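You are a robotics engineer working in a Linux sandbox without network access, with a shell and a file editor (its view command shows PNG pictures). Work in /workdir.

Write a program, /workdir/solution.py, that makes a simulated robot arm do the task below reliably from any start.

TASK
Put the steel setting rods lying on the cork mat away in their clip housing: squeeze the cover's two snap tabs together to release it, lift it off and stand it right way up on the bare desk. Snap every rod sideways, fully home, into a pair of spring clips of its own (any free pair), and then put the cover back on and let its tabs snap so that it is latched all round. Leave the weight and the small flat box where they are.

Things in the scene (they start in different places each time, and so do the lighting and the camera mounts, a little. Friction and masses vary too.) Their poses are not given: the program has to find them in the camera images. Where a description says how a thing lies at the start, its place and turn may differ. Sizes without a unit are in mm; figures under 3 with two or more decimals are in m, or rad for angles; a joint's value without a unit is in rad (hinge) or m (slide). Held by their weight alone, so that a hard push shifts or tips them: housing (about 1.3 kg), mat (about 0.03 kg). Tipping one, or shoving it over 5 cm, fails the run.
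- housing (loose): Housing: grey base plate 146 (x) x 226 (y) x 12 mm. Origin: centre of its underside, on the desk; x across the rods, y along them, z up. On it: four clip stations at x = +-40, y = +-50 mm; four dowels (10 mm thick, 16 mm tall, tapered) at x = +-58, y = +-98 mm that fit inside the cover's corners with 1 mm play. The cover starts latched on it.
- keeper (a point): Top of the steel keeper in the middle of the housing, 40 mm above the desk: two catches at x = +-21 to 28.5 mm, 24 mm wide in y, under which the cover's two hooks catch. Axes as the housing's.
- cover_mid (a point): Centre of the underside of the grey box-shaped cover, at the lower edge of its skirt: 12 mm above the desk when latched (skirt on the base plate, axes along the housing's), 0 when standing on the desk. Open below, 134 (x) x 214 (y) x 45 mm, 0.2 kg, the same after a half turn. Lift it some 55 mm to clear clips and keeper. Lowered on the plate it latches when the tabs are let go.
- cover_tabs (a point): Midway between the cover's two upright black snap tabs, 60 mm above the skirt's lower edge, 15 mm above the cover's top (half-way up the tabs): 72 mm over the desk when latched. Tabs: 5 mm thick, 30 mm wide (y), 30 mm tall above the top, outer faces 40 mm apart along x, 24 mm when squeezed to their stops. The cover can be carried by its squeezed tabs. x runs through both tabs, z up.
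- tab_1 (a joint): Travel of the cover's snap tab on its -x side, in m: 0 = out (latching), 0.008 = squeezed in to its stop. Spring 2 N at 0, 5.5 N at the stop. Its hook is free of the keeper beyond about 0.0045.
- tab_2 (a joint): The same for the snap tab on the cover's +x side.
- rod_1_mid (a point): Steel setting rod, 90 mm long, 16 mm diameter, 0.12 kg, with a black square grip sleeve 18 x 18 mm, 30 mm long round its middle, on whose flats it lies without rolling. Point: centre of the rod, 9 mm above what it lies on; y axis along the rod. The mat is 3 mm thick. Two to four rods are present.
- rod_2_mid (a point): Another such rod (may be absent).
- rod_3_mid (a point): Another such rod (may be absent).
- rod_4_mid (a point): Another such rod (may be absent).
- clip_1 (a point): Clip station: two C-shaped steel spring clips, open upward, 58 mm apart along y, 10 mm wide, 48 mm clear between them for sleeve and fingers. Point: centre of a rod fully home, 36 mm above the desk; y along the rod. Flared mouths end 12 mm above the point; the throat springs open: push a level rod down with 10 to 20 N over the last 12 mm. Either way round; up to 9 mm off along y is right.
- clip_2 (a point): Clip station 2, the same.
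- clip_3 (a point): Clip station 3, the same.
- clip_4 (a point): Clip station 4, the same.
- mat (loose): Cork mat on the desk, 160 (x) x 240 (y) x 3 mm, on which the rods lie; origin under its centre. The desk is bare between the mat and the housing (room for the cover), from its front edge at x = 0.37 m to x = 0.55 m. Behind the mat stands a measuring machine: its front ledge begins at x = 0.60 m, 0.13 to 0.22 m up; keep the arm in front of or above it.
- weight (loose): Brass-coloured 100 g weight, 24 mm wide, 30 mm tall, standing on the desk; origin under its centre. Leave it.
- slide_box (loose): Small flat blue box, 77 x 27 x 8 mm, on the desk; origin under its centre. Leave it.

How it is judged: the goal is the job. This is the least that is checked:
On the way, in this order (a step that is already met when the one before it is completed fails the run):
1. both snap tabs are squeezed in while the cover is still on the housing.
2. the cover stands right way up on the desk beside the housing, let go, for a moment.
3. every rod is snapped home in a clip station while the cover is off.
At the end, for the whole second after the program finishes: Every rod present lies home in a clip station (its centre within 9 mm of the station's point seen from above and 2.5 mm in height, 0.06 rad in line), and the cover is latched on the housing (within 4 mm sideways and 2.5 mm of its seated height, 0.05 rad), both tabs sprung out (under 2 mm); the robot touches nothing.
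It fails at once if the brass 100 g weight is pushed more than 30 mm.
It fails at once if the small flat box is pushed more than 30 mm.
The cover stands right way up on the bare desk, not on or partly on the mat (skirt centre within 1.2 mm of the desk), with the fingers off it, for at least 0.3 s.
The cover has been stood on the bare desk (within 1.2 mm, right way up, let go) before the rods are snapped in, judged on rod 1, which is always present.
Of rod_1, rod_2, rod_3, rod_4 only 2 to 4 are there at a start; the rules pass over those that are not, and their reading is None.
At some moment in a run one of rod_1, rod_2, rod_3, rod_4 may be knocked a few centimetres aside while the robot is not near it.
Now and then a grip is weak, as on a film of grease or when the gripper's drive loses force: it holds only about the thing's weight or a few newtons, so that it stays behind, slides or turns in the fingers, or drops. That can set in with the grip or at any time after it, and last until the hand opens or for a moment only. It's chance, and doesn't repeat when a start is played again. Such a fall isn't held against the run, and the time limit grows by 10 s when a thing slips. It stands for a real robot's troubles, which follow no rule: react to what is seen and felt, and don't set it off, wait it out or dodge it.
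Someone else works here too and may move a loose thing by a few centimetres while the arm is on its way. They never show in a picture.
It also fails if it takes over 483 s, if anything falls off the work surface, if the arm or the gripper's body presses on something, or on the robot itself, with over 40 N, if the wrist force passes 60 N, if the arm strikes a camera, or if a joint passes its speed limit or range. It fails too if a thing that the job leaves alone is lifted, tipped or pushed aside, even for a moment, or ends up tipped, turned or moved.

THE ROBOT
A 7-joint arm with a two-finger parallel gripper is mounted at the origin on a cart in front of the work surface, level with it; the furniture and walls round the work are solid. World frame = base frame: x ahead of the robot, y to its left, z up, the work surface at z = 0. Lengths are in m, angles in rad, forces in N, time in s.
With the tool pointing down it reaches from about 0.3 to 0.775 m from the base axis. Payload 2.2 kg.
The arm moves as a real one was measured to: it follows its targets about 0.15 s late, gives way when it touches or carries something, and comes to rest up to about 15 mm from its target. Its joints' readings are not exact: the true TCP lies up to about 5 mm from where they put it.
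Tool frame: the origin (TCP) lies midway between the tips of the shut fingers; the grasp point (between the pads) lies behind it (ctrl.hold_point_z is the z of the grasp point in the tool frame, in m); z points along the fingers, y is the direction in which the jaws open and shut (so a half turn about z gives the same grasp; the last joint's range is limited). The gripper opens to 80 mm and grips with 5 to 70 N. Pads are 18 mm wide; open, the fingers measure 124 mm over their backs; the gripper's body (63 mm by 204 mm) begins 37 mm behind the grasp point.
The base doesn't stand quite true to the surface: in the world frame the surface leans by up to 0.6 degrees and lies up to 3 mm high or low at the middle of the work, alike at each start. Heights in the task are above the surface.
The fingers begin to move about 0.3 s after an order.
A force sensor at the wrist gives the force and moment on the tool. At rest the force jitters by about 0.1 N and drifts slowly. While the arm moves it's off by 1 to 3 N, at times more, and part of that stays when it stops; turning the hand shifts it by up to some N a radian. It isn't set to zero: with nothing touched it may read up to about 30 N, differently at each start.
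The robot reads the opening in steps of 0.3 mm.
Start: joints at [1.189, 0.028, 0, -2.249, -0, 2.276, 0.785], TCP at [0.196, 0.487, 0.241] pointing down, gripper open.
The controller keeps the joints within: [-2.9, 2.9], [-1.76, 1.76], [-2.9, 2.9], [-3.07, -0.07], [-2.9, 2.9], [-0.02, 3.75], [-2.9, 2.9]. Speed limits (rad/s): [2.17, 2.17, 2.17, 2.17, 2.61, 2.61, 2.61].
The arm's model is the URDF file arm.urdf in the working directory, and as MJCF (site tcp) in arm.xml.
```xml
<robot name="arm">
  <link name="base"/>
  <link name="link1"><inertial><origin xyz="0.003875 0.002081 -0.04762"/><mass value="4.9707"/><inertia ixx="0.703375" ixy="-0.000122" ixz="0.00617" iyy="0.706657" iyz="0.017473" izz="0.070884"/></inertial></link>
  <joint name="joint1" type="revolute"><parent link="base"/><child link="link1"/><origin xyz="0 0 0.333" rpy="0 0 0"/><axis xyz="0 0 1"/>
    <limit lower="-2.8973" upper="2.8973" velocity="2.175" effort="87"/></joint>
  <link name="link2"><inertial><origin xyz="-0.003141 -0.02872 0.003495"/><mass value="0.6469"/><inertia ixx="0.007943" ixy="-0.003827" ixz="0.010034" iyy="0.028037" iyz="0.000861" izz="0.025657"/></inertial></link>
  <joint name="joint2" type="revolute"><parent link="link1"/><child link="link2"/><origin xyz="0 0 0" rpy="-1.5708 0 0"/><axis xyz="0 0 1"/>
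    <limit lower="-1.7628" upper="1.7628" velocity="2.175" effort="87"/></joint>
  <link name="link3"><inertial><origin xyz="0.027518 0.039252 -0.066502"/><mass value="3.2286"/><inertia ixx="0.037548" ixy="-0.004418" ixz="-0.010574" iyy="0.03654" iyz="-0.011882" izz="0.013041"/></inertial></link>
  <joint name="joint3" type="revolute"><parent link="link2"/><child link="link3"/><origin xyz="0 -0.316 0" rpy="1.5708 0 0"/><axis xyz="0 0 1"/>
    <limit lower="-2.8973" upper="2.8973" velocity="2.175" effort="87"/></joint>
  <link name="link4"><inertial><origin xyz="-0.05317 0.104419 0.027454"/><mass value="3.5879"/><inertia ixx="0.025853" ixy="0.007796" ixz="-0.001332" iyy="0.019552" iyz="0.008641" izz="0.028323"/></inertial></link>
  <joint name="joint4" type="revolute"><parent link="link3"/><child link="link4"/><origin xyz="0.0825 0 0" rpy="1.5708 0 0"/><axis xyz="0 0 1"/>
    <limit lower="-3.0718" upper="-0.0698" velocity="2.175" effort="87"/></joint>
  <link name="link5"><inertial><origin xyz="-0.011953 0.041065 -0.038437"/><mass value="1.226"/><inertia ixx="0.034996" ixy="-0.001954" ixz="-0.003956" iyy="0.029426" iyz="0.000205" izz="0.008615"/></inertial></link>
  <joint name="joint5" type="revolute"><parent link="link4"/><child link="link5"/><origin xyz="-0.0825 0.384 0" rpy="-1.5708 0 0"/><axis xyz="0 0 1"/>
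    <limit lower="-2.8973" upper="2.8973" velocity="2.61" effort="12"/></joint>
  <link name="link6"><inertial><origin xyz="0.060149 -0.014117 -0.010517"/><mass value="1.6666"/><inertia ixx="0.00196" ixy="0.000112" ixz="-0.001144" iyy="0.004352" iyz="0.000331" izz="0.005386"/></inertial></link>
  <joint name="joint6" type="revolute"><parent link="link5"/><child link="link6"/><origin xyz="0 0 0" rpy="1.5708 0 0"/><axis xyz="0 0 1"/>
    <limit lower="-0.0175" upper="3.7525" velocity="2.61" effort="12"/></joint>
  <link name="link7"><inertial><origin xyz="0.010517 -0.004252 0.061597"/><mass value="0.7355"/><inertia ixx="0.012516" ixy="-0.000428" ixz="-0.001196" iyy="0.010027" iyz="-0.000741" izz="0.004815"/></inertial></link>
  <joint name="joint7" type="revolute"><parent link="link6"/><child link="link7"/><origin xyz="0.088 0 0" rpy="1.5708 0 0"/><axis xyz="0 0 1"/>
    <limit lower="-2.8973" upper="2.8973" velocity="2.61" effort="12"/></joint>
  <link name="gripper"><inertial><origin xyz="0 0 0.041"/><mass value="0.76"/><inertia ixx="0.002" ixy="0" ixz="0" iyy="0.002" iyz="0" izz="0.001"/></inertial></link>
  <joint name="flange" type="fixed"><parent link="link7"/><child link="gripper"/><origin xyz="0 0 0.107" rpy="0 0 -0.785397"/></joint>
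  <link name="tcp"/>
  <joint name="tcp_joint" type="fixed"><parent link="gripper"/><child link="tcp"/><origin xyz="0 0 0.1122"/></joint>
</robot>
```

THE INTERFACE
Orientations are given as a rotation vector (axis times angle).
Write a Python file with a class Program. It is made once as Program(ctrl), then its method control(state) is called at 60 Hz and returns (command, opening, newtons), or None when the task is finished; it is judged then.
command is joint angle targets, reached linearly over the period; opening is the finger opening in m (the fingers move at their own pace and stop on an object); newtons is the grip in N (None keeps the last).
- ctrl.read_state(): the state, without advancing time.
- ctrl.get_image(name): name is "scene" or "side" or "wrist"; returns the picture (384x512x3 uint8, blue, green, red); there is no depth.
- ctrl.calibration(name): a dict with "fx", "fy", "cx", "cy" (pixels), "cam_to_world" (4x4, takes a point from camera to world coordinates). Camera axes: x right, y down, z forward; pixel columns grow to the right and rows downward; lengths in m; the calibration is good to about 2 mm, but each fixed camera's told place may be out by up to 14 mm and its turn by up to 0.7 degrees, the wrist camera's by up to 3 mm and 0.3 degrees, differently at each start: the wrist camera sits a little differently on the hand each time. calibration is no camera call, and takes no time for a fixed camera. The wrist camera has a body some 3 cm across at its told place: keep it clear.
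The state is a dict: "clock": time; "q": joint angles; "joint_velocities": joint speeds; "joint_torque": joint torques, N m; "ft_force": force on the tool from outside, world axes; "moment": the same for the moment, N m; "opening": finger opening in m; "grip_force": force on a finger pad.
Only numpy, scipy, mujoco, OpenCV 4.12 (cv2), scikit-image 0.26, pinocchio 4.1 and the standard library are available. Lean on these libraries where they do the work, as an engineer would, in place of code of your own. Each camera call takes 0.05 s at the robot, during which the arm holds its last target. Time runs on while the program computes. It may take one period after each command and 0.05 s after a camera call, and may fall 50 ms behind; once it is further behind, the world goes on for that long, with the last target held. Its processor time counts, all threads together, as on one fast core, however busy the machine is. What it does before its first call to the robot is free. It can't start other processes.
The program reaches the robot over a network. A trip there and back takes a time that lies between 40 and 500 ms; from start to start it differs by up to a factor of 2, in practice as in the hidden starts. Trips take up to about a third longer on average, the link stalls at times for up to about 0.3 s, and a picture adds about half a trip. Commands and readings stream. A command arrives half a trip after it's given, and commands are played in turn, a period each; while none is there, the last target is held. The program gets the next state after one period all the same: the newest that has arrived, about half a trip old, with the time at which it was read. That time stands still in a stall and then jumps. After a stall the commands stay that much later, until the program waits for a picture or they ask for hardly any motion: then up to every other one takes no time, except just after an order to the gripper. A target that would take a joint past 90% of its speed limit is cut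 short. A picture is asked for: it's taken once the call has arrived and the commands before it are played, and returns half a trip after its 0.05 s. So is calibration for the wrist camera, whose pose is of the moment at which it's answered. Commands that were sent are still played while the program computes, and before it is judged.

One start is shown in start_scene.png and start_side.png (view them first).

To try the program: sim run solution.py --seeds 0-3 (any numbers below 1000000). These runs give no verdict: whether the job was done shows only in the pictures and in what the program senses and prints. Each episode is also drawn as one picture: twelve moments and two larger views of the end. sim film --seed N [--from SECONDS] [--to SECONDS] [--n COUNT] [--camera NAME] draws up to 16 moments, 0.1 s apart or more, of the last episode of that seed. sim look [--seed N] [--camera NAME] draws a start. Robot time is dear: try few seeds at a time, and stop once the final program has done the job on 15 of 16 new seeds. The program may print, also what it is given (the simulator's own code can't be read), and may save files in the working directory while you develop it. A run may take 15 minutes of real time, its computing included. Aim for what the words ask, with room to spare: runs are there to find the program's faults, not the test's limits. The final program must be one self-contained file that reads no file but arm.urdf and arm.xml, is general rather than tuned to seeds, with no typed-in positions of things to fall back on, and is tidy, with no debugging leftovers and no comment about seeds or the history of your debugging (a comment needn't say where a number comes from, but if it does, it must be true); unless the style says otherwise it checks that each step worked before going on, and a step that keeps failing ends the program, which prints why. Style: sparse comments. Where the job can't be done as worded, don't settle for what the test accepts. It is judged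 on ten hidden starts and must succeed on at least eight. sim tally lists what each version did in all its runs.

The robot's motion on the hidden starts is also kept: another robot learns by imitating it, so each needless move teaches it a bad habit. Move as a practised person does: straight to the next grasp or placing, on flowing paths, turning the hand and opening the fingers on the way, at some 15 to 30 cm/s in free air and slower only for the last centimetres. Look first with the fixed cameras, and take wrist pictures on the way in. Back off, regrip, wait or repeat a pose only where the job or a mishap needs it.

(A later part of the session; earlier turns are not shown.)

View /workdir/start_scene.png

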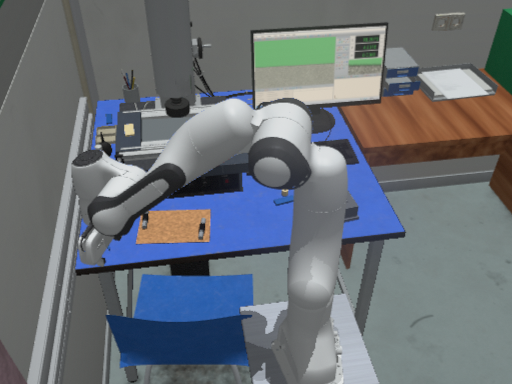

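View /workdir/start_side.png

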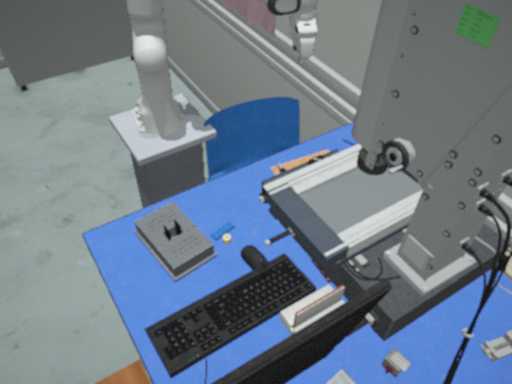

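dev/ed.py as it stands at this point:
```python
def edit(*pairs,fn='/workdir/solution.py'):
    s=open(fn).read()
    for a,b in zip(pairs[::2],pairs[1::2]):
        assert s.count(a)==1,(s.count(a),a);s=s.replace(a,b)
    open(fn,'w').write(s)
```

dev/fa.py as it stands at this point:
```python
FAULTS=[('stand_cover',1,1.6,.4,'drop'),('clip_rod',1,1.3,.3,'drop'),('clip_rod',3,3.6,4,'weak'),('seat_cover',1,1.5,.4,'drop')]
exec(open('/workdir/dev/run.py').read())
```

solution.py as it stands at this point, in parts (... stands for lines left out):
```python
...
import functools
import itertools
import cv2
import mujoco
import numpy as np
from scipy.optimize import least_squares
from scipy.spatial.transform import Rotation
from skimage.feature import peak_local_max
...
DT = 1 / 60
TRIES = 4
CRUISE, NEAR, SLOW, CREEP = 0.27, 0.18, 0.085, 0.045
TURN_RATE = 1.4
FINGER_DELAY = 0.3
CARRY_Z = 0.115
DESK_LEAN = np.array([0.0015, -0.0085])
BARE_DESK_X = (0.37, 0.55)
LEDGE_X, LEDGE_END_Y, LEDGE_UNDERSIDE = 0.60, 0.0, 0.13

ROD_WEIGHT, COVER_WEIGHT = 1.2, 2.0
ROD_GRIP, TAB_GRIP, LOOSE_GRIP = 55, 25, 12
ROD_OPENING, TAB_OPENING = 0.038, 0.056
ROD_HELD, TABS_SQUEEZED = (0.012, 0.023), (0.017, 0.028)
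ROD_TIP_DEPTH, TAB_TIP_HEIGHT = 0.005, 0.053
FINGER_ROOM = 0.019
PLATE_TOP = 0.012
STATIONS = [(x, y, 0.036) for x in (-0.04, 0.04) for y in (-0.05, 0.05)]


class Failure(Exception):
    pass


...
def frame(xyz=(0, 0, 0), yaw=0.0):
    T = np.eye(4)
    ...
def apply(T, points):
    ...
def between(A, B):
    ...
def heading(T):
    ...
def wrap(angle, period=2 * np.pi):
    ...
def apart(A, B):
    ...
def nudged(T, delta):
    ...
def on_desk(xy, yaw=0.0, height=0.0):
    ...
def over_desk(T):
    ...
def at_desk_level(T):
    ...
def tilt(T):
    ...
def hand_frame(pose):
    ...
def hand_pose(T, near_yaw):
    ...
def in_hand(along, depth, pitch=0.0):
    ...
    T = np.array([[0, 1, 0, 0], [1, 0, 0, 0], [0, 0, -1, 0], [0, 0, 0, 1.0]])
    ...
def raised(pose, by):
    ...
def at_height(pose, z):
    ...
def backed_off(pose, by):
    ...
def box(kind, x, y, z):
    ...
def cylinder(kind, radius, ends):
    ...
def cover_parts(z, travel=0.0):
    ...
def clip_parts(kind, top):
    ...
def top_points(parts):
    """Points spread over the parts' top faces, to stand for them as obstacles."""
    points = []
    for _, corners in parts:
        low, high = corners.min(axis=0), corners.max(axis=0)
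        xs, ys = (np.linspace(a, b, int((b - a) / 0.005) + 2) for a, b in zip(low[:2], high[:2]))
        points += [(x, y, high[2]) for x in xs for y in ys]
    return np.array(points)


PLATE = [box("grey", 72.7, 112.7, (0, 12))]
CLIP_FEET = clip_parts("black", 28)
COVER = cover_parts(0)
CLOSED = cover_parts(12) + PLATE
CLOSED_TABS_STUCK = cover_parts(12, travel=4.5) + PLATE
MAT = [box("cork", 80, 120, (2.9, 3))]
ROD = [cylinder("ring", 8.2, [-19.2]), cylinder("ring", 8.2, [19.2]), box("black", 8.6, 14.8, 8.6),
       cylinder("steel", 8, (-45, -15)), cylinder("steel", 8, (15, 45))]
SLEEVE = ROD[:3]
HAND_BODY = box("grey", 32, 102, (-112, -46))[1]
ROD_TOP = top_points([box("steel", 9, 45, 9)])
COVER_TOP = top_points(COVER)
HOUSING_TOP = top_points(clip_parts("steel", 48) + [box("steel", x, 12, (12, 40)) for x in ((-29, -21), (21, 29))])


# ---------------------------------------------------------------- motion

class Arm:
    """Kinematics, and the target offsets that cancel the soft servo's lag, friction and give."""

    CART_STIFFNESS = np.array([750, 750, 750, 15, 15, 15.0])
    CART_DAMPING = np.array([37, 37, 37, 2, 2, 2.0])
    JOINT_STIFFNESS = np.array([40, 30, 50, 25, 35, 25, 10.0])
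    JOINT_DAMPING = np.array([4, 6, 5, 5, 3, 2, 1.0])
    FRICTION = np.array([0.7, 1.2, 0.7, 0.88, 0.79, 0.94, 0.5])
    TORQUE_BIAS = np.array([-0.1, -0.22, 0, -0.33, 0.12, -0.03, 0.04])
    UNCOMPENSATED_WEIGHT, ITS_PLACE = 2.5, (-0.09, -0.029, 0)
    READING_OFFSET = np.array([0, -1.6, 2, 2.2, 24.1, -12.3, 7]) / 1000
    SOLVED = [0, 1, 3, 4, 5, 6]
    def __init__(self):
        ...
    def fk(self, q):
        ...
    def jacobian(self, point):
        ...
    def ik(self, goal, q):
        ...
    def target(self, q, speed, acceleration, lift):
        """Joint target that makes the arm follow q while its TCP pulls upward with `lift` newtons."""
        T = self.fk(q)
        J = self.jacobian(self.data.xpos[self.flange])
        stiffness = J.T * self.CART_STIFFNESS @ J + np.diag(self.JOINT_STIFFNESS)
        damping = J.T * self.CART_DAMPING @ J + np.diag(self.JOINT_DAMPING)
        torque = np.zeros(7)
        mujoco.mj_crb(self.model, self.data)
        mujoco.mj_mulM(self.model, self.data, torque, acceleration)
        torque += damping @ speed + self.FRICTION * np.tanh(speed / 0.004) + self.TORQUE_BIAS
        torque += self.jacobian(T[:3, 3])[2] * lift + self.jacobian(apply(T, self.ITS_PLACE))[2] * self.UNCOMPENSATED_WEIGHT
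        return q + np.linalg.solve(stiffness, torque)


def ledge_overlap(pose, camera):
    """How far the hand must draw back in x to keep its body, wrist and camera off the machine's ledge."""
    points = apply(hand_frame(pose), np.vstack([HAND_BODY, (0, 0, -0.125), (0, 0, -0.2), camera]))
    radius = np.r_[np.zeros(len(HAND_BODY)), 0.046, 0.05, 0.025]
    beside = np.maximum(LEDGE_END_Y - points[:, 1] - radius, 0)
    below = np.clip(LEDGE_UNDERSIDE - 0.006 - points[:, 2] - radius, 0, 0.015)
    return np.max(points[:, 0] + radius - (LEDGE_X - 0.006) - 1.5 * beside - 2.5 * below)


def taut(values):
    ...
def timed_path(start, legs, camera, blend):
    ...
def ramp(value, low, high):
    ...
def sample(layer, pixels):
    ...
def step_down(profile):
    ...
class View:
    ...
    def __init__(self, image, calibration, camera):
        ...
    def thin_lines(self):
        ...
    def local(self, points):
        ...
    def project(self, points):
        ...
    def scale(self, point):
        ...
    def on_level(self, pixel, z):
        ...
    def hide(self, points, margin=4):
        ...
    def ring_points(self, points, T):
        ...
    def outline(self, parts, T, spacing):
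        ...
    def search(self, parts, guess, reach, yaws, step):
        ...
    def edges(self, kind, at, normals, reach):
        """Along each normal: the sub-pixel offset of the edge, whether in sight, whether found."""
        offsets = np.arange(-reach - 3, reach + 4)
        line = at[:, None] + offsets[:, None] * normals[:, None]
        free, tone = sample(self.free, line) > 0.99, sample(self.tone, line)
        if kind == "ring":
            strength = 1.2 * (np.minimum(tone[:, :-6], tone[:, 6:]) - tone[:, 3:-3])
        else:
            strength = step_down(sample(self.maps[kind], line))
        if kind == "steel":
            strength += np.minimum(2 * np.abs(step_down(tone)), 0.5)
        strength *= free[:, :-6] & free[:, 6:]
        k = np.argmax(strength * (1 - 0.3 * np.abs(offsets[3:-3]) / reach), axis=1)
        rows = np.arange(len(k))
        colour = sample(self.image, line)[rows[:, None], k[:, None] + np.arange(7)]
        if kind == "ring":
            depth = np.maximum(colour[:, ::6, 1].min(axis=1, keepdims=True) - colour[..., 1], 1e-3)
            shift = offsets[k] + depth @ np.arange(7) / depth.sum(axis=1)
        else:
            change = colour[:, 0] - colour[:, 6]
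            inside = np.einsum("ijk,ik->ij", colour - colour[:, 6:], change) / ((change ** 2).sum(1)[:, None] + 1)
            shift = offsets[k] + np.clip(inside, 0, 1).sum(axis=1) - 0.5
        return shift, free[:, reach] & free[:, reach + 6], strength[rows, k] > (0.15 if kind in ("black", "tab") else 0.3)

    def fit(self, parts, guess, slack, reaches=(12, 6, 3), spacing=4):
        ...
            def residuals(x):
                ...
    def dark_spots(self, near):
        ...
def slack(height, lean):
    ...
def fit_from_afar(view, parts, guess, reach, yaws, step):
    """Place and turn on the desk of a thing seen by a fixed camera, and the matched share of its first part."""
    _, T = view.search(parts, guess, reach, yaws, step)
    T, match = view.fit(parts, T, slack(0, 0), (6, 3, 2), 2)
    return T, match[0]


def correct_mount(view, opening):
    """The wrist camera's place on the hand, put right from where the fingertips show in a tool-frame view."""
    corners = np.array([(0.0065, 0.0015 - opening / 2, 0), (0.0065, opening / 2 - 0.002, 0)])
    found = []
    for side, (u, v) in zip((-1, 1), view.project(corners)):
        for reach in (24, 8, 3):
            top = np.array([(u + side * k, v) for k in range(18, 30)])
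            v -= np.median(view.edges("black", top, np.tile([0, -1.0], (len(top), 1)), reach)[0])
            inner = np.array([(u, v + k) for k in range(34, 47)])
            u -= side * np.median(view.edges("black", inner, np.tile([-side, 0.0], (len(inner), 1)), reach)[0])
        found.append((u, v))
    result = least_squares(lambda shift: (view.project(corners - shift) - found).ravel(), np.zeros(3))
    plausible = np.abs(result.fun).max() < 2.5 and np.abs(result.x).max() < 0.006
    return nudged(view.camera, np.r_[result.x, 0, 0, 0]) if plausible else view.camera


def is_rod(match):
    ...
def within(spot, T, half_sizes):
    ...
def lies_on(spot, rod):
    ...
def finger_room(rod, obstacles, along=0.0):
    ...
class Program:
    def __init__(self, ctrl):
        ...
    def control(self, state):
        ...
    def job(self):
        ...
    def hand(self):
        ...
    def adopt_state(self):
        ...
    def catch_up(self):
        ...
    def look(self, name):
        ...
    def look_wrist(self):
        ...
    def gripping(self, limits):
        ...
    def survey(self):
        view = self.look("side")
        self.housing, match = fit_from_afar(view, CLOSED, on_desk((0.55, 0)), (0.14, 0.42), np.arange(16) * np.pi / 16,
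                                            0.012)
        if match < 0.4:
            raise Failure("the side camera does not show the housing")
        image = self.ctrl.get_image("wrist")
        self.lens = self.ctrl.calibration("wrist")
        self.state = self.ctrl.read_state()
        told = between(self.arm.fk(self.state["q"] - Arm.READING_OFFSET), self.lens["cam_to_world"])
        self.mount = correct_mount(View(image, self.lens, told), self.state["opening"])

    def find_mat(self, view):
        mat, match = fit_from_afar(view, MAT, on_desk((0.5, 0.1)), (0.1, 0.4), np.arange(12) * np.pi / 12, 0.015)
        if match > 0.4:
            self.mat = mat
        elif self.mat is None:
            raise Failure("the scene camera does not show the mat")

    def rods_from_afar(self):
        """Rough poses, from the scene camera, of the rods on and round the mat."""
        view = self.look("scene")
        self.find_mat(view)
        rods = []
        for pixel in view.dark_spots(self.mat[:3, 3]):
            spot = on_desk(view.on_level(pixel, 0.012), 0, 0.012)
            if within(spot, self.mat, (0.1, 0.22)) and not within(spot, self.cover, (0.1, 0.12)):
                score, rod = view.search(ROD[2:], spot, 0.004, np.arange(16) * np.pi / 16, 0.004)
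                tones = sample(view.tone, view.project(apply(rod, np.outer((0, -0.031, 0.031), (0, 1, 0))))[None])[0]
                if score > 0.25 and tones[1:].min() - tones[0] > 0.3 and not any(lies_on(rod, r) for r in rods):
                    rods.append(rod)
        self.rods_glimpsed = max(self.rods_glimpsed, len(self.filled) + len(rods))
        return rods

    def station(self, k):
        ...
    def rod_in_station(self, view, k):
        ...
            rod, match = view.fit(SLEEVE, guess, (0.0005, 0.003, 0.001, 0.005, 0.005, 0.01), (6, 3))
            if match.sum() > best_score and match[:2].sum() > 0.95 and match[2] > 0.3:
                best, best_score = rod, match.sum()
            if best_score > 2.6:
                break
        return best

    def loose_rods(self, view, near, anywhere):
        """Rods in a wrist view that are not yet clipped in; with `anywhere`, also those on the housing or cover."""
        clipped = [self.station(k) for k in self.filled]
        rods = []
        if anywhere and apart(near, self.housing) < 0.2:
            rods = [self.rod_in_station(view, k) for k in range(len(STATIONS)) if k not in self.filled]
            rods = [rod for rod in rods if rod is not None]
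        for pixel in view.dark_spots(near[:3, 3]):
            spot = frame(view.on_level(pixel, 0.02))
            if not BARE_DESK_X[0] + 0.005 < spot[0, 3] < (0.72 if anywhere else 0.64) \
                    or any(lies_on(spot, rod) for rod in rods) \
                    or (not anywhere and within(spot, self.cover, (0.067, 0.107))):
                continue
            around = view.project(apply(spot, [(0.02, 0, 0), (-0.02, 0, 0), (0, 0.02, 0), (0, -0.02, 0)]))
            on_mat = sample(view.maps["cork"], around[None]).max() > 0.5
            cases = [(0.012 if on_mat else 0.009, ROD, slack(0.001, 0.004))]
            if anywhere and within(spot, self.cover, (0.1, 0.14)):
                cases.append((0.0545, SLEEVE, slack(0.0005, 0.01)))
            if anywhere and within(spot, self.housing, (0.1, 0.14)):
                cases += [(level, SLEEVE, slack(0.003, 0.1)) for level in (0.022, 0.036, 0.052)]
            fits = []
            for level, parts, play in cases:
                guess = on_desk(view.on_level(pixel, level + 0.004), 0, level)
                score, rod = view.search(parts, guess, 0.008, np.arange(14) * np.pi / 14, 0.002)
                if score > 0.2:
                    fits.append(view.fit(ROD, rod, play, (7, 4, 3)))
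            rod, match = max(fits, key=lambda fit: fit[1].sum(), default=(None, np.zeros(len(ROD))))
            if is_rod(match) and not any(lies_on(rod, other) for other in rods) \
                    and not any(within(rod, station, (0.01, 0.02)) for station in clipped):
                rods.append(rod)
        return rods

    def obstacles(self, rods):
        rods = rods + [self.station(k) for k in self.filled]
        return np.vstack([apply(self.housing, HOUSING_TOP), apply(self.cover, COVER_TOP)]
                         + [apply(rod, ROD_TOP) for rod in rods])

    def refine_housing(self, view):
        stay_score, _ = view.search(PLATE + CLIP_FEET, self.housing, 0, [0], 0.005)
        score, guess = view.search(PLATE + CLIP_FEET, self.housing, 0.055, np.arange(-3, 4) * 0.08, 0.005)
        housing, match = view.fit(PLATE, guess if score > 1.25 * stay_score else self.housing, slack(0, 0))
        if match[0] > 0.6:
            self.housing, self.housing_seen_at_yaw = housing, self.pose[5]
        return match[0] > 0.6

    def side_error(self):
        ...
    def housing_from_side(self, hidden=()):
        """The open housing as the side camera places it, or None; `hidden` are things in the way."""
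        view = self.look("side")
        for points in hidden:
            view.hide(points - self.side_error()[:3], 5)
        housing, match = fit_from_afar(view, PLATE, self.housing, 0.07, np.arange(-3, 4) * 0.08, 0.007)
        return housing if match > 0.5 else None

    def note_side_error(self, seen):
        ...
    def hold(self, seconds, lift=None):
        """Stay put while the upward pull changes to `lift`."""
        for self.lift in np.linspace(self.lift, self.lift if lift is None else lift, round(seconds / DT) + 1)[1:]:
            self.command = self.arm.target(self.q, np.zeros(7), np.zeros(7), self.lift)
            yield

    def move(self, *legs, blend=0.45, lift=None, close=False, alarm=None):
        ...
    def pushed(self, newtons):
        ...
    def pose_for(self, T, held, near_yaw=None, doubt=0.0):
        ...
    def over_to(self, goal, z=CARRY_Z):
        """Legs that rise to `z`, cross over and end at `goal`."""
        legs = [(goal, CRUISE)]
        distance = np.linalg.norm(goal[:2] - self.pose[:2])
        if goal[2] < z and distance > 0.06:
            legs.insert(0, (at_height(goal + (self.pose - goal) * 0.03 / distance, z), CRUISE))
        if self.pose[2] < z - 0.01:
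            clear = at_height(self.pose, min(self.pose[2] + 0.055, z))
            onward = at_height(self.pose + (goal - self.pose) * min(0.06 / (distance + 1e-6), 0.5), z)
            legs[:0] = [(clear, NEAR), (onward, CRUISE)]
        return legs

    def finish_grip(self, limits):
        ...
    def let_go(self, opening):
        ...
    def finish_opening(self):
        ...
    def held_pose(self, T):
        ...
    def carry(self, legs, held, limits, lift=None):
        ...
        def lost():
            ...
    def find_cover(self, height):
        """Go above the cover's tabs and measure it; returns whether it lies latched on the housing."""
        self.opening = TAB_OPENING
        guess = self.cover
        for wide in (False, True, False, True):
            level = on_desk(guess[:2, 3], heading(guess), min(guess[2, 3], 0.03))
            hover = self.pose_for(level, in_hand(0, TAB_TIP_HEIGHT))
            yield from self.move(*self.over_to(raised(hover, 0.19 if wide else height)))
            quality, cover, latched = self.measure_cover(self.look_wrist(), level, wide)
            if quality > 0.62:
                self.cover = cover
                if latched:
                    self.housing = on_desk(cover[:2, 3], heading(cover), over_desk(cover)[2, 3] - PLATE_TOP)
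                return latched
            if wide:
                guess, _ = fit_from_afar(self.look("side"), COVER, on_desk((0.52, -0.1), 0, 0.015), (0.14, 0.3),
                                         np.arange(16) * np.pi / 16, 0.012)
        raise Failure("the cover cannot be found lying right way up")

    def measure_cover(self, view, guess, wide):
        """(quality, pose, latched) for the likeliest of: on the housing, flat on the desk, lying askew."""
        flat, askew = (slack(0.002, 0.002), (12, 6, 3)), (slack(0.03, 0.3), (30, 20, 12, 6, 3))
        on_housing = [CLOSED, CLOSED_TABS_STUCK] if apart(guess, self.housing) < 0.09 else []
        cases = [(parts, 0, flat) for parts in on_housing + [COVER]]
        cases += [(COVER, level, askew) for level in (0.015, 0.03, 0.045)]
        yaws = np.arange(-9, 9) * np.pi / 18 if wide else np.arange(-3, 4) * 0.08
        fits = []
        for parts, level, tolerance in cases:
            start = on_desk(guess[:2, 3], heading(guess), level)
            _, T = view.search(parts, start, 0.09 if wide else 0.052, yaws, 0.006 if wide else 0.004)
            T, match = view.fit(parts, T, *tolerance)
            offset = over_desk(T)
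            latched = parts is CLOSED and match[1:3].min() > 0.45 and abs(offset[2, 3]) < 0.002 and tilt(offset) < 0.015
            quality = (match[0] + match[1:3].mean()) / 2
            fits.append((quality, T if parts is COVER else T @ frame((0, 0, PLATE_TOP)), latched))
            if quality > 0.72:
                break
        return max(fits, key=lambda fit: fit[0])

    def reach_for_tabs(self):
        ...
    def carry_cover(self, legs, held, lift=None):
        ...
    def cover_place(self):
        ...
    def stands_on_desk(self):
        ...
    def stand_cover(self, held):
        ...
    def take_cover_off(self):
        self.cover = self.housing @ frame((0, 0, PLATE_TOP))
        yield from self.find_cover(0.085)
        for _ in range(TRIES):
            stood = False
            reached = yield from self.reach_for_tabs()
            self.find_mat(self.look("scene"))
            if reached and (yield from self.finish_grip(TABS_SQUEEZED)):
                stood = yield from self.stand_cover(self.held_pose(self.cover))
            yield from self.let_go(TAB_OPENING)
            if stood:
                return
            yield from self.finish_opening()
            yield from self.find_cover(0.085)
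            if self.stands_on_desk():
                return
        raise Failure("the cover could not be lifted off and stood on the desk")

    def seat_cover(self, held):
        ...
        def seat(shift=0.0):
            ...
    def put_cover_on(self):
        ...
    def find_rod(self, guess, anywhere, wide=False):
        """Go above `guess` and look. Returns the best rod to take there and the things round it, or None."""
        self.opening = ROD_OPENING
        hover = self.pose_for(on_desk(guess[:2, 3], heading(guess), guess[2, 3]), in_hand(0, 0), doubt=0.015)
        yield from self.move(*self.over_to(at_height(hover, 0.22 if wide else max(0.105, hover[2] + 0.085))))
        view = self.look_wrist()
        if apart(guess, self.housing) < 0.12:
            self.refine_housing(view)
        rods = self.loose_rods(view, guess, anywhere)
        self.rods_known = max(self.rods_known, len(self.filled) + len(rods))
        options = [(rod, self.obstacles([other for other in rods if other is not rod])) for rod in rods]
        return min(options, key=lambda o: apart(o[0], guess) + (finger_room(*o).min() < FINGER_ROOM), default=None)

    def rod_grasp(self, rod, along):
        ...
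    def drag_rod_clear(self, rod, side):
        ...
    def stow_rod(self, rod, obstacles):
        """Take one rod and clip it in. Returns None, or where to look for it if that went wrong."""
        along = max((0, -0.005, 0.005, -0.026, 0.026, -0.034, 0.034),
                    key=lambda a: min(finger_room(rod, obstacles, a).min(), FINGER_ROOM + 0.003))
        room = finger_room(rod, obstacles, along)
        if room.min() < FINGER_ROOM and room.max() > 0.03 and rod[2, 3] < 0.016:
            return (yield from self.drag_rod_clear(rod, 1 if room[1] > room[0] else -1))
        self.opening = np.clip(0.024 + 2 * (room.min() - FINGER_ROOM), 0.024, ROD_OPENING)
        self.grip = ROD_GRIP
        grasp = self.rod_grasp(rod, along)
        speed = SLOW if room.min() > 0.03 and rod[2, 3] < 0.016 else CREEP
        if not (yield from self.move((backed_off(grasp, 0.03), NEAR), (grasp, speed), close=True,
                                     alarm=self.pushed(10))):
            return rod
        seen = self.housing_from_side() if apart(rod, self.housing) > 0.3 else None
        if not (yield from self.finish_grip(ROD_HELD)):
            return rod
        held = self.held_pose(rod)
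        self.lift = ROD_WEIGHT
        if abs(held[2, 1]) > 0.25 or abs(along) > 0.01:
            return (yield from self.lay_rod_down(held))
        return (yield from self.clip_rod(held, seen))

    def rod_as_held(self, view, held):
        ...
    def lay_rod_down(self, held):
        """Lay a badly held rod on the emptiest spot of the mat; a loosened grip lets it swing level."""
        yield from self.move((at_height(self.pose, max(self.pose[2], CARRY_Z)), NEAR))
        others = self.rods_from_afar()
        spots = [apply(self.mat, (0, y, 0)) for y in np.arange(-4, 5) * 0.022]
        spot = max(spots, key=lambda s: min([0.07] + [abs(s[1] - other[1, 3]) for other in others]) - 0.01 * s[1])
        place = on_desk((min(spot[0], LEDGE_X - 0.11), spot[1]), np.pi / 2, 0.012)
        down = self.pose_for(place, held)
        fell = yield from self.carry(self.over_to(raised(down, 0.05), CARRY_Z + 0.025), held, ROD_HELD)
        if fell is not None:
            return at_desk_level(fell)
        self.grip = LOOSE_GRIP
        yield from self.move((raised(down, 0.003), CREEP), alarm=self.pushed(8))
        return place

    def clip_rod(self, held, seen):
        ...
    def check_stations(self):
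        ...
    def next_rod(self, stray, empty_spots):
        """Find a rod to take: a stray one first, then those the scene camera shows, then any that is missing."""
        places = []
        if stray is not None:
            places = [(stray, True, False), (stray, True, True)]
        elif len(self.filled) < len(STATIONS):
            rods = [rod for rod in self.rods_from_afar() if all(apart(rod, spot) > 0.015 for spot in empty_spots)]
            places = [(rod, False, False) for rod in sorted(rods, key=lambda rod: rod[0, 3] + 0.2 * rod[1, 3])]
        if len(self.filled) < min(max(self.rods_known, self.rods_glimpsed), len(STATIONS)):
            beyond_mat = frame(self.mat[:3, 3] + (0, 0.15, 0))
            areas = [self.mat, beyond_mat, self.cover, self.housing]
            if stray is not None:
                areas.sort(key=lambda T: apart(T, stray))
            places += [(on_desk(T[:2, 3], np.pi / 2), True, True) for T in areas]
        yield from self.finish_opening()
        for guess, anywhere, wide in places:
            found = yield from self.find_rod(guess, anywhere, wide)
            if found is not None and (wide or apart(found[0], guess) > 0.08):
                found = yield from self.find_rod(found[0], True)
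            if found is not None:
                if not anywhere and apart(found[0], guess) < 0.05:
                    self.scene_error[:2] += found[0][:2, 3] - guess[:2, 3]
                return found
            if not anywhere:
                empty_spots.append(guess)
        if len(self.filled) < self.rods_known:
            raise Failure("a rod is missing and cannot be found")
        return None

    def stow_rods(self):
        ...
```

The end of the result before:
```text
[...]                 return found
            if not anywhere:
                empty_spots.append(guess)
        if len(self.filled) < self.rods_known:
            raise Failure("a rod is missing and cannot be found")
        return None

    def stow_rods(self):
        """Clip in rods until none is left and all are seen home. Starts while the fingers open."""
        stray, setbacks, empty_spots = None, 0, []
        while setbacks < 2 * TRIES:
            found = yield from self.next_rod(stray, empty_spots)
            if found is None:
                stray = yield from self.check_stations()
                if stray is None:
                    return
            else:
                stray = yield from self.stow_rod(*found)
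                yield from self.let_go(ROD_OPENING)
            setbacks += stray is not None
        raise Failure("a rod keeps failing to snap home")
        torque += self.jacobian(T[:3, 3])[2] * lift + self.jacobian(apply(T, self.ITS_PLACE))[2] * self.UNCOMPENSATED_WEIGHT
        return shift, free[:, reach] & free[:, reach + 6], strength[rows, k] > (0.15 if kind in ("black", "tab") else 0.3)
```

```bash
cd /workdir/dev; python3 - <<'E'
from ed import edit
edit('''    UNCOMPENSATED_WEIGHT, ITS_PLACE = 2.5, (-0.09, -0.029, 0)
''','''    HAND_LOAD, HAND_LOAD_POINT = 2.5, (-0.09, -0.029, 0)
''',
'''        torque += self.jacobian(T[:3, 3])[2] * lift + self.jacobian(apply(T, self.ITS_PLACE))[2] * self.UNCOMPENSATED_WEIGHT
''','''        torque += self.jacobian(apply(T, self.HAND_LOAD_POINT))[2] * self.HAND_LOAD
        torque += self.jacobian(T[:3, 3])[2] * lift
''',
'''        return shift, free[:, reach] & free[:, reach + 6], strength[rows, k] > (0.15 if kind in ("black", "tab") else 0.3)
''','''        found = strength[rows, k] > (0.15 if kind in ("black", "tab") else 0.3)
        return shift, free[:, reach] & free[:, reach + 6], found
''',
'0.046, 0.05, 0.025]','0.046, 0.05, 0.035]',
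'''        for self.lift in np.linspace(self.lift, self.lift if lift is None else lift, round(seconds / DT) + 1)[1:]:
            self.command = self.arm.target(self.q, np.zeros(7), np.zeros(7), self.lift)
''','''        for pull in np.linspace(self.lift, self.lift if lift is None else lift, round(seconds / DT) + 1)[1:]:
            self.lift = pull
            self.command = self.arm.target(self.q, np.zeros(7), np.zeros(7), pull)
''',
'''        if goal[2] < z and distance > 0.06:
''','''        if distance < 0.06:
            z = min(z, goal[2])
        if goal[2] < z:
''',
'''        view = self.look("side")
        self.housing, match = fit_from_afar(view, CLOSED, on_desk((0.55, 0)), (0.14, 0.42), np.arange(16) * np.pi / 16,
                                            0.012)
''','''        self.housing, match = scan_desk(self.look("side"), CLOSED)
''',
'''        mat, match = fit_from_afar(view, MAT, on_desk((0.5, 0.1)), (0.1, 0.4), np.arange(12) * np.pi / 12, 0.015)
        if match > 0.4:
            self.mat = mat
        elif self.mat is None:
            raise Failure("the scene camera does not show the mat")
''','''        mat, match = scan_desk(view, MAT) if self.mat is None else follow_from_afar(view, MAT, self.mat)
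        if match > 0.4:
            self.mat = mat
        elif self.mat is None:
            raise Failure("the scene camera does not show the mat")
''',
'''                guess, _ = fit_from_afar(self.look("side"), COVER, on_desk((0.52, -0.1), 0, 0.015), (0.14, 0.3),
                                         np.arange(16) * np.pi / 16, 0.012)
''','''                guess, _ = scan_desk(self.look("side"), COVER, height=0.015)
''',
'''fit_from_afar(view, PLATE, self.housing, 0.07, np.arange(-3, 4) * 0.08, 0.007)''','''follow_from_afar(view, PLATE, self.housing)''',
'''def correct_mount''','''def scan_desk(view, parts, height=0.0):
    return fit_from_afar(view, parts, on_desk((0.54, 0), 0, height), (0.14, 0.42), np.arange(16) * np.pi / 16, 0.012)


def follow_from_afar(view, parts, last):
    return fit_from_afar(view, parts, last, 0.07, SMALL_TURNS, 0.007)


def correct_mount''',
'0.055, np.arange(-3, 4) * 0.08, 0.005)','0.055, SMALL_TURNS, 0.005)',
'else np.arange(-3, 4) * 0.08','else SMALL_TURNS',
'PLATE_TOP = 0.012\n','SMALL_TURNS = np.arange(-3, 4) * 0.08\nPLATE_TOP = 0.012\n',
'''            if within(spot, self.mat, (0.1, 0.22)) and not within(spot, self.cover, (0.1, 0.12)):
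''','''            ahead, aside = spot[:2, 3] - self.mat[:2, 3]
            if -0.1 < ahead < 0.125 and abs(aside) < 0.22 and not within(spot, self.cover, (0.1, 0.12)):
''',
'''            self.find_mat(self.look("scene"))
''','''            self.rods_from_afar()
''',
'''        self.rods_known = max(self.rods_known, len(self.filled) + len(rods))
''','''        if not anywhere:
            self.rods_known = max(self.rods_known, len(self.filled) + len(rods))
''',
'''        held = self.held_pose(rod)
''','''        self.rods_known = max(self.rods_known, len(self.filled) + 1)
        held = self.held_pose(rod)
''')
s=open('../solution.py').read()
a=s.index('    def loose_rods');b=s.index('    def obstacles')
s=s[:a]+'''    def rod_at(self, view, pixel, anywhere):
        """The rod whose sleeve shows at `pixel`, or None; tries each height at which it could lie there."""
        spot = frame(view.on_level(pixel, 0.02))
        around = view.project(apply(spot, [(0.02, 0, 0), (-0.02, 0, 0), (0, 0.02, 0), (0, -0.02, 0)]))
        on_mat = sample(view.maps["cork"], around[None]).max() > 0.5
        cases = [(0.012 if on_mat else 0.009, ROD, slack(0.001, 0.004))]
        if anywhere and within(spot, self.cover, (0.1, 0.14)):
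            cases.append((0.0545, SLEEVE, slack(0.0005, 0.01)))
        if anywhere and within(spot, self.housing, (0.1, 0.14)):
            cases += [(level, SLEEVE, slack(0.003, 0.1)) for level in (0.022, 0.036, 0.052)]
        fits = []
        for level, parts, play in cases:
            guess = on_desk(view.on_level(pixel, level + 0.004), 0, level)
            score, rod = view.search(parts, guess, 0.008, np.arange(14) * np.pi / 14, 0.002)
            if score > 0.2:
                fits.append(view.fit(ROD, rod, play, (7, 4, 3)))
        return max((fit for fit in fits if is_rod(fit[1])), key=lambda fit: fit[1].sum(), default=[None])[0]

    def loose_rods(self, view, near, anywhere):
        """Rods in a wrist view that are not yet clipped in; with `anywhere`, also those on the housing or cover."""
        rods = []
        if anywhere and apart(near, self.housing) < 0.2:
            rods = [self.rod_in_station(view, k) for k in range(len(STATIONS)) if k not in self.filled]
            rods = [rod for rod in rods if rod is not None]
        clipped = [self.station(k) for k in self.filled]
        for pixel in view.dark_spots(near[:3, 3]):
            spot = frame(view.on_level(pixel, 0.02))
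            off_limits = (not BARE_DESK_X[0] + 0.005 < spot[0, 3] < (0.72 if anywhere else 0.64)
                          or (not anywhere and within(spot, self.cover, (0.067, 0.107))))
            known = any(within(frame(view.on_level(pixel, rod[2, 3])), rod, (0.013, 0.04)) for rod in rods + clipped)
            rod = None if off_limits or known else self.rod_at(view, pixel, anywhere)
            if rod is not None and not any(lies_on(rod, other) for other in rods) \\
                    and not any(within(rod, station, (0.01, 0.02)) for station in clipped):
                rods.append(rod)
        return rods

'''+s[b:]
open('../solution.py','w').write(s)
E
cat > stage.py <<'E'
exec(open('/workdir/dev/run.py').read())
Logged=Program
class Program(Logged):
    staged=0
    def stow_rod(s,rod,obs):
        s.staged+=1
        if s.staged==1:
            place=on_desk((.598,rod[1,3]-.03),np.pi/2+.1,.0125)
            down=s.rod_grasp(place,0);held=between(hand_frame(down),place);s.grip=55
            g=s.pose_for(rod,held,down[5])
            yield from s.move((raised(g,.06),NEAR),(backed_off(g,.03),NEAR),(g,SLOW),close=True);yield from s.finish_grip(ROD_HELD);s.lift=1.2
            yield from s.move((raised(g,.025),SLOW),(raised(down,.015),SLOW),(down,CREEP));s.say('STAGED ledge',down)
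            yield from s.let_go(.038);yield from s.finish_opening();yield from s.move((backed_off(down,.06),SLOW))
            return place
        if s.staged==4:
            P=apply(np.linalg.inv(rod),obs);P=P[(abs(P[:,0])<.2)&(P[:,2]<.012)&(abs(P[:,1])<.13)]
            o=[r for r in s.loose_rods(s.look_wrist(),rod,False) if apart(r,rod)>.02]
            if o:
                sd=np.sign(between(o[0],rod)[0,3]);place=o[0]@frame((sd*.035,0,.0005));g=s.rod_grasp(rod,0);s.grip=55;held=between(hand_frame(g),rod)
                yield from s.move((backed_off(g,.03),NEAR),(g,SLOW),close=True);yield from s.finish_grip(ROD_HELD);s.lift=1.2;down=s.pose_for(place,held)
                yield from s.move((raised(g,.03),SLOW),(raised(down,.03),SLOW),(down,CREEP));s.say('STAGED pair')
                yield from s.let_go(.022);yield from s.hold(.4);yield from s.move((raised(down,.04),SLOW));s.catch_up()
                return place
        return (yield from Logged.stow_rod(s,rod,obs))
E
cd ..; python3 dev/replay.py | grep -E "scene|^[0-9]" | cut -c1-90 | paste -sd' ' | fold -w 220; sim run dev/stage.py --seeds 2
```

```text
1539535   scene 6 [[538, 437], [512, 306]]   scene 7 [[538, 437], [512, 306]]   scene 11 [[538, 437]]   scene 14 [[538, 437]] 1845477   scene 4 [[515, 252], [449, 191], [527, 378], [457, 317]]   scene 8 [[515, 252], [527
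, 378], [457, 317]]   scene 12 [[515, 252], [527, 378], [457, 317]]   scene 16 [[515, 252], [527, 378]]   scene 20 [[527, 378]] 1866549   scene 4 [[509, 328], [575, 395], [505, 206]]   scene 8 [[509, 328], [575, 395]]   
scene 12 [[509, 328], [575, 395]]   scene 16 [[575, 395]]   scene 20 [[575, 395]]   scene 24 [[575, 395]]   scene 28 [[575, 395]]   scene 32 [[575, 395]]   scene 36 [[575, 395]]   scene 40 [] 4032253   scene 4 [[566, 390
], [518, 316], [517, 198]]   scene 8 [[566, 390], [518, 316]]   scene 12 [[566, 390]]   scene 16 [] 6776623   scene 4 [[486, 327], [479, 205], [542, 393]]   scene 8 [[486, 327], [542, 393]]   scene 12 [[542, 393]]   scen
e 16 []   scene 20 [] 7711447   scene 6 [[538, 437], [512, 306]]   scene 7 [[538, 437], [512, 306]]   scene 13 [[538, 438]]   scene 22 []   scene 26 [] 7735853   scene 5 [[547, 269], [590, 210], [527, 143]]   scene 9 [[5
55, 350], [591, 209]]   scene 13 [[555, 350], [590, 210]]   scene 17 [[590, 210]]   scene 21 []   scene 27 [] 9674222   scene 4 [[535, 265], [526, 396], [455, 209], [470, 333]]   scene 8 [[535, 265], [526, 396], [470, 33
3]]   scene 12 [[535, 265], [526, 396]]   scene 16 [[526, 396]]   scene 29 [] 9686900   scene 4 [[545, 250], [548, 384]]   scene 8 [[548, 384]]   scene 14 [] 9703905   scene 4 [[484, 215], [477, 347], [545, 409], [538, 2
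78]]   scene 8 [[477, 347], [545, 409], [538, 282]]   scene 12 [[545, 409], [538, 282]]   scene 16 [[511, 490]] 9820003   scene 4 [[509, 261], [453, 325], [502, 384]]   scene 8 [[509, 261], [502, 384]]   scene 12 [[502, 
384]]   scene 16 []
seed 2: ran (108.96 s, 2.94 s of it while the program computed)
  peaks (forces smoothed over 0.04 s; joint_speed as a share of its limit): {'wrist_N': 21.43, 'joint_speed': 0.93}; upsets: ['rod_4 knocked at 63.2 s']
  printed:
    /workdir/d/r_4237539
    Done: 4 rods clipped in, cover latched.
seed 2 drawn, picture: /workdir/pics/film_22_2.png
1 run
```

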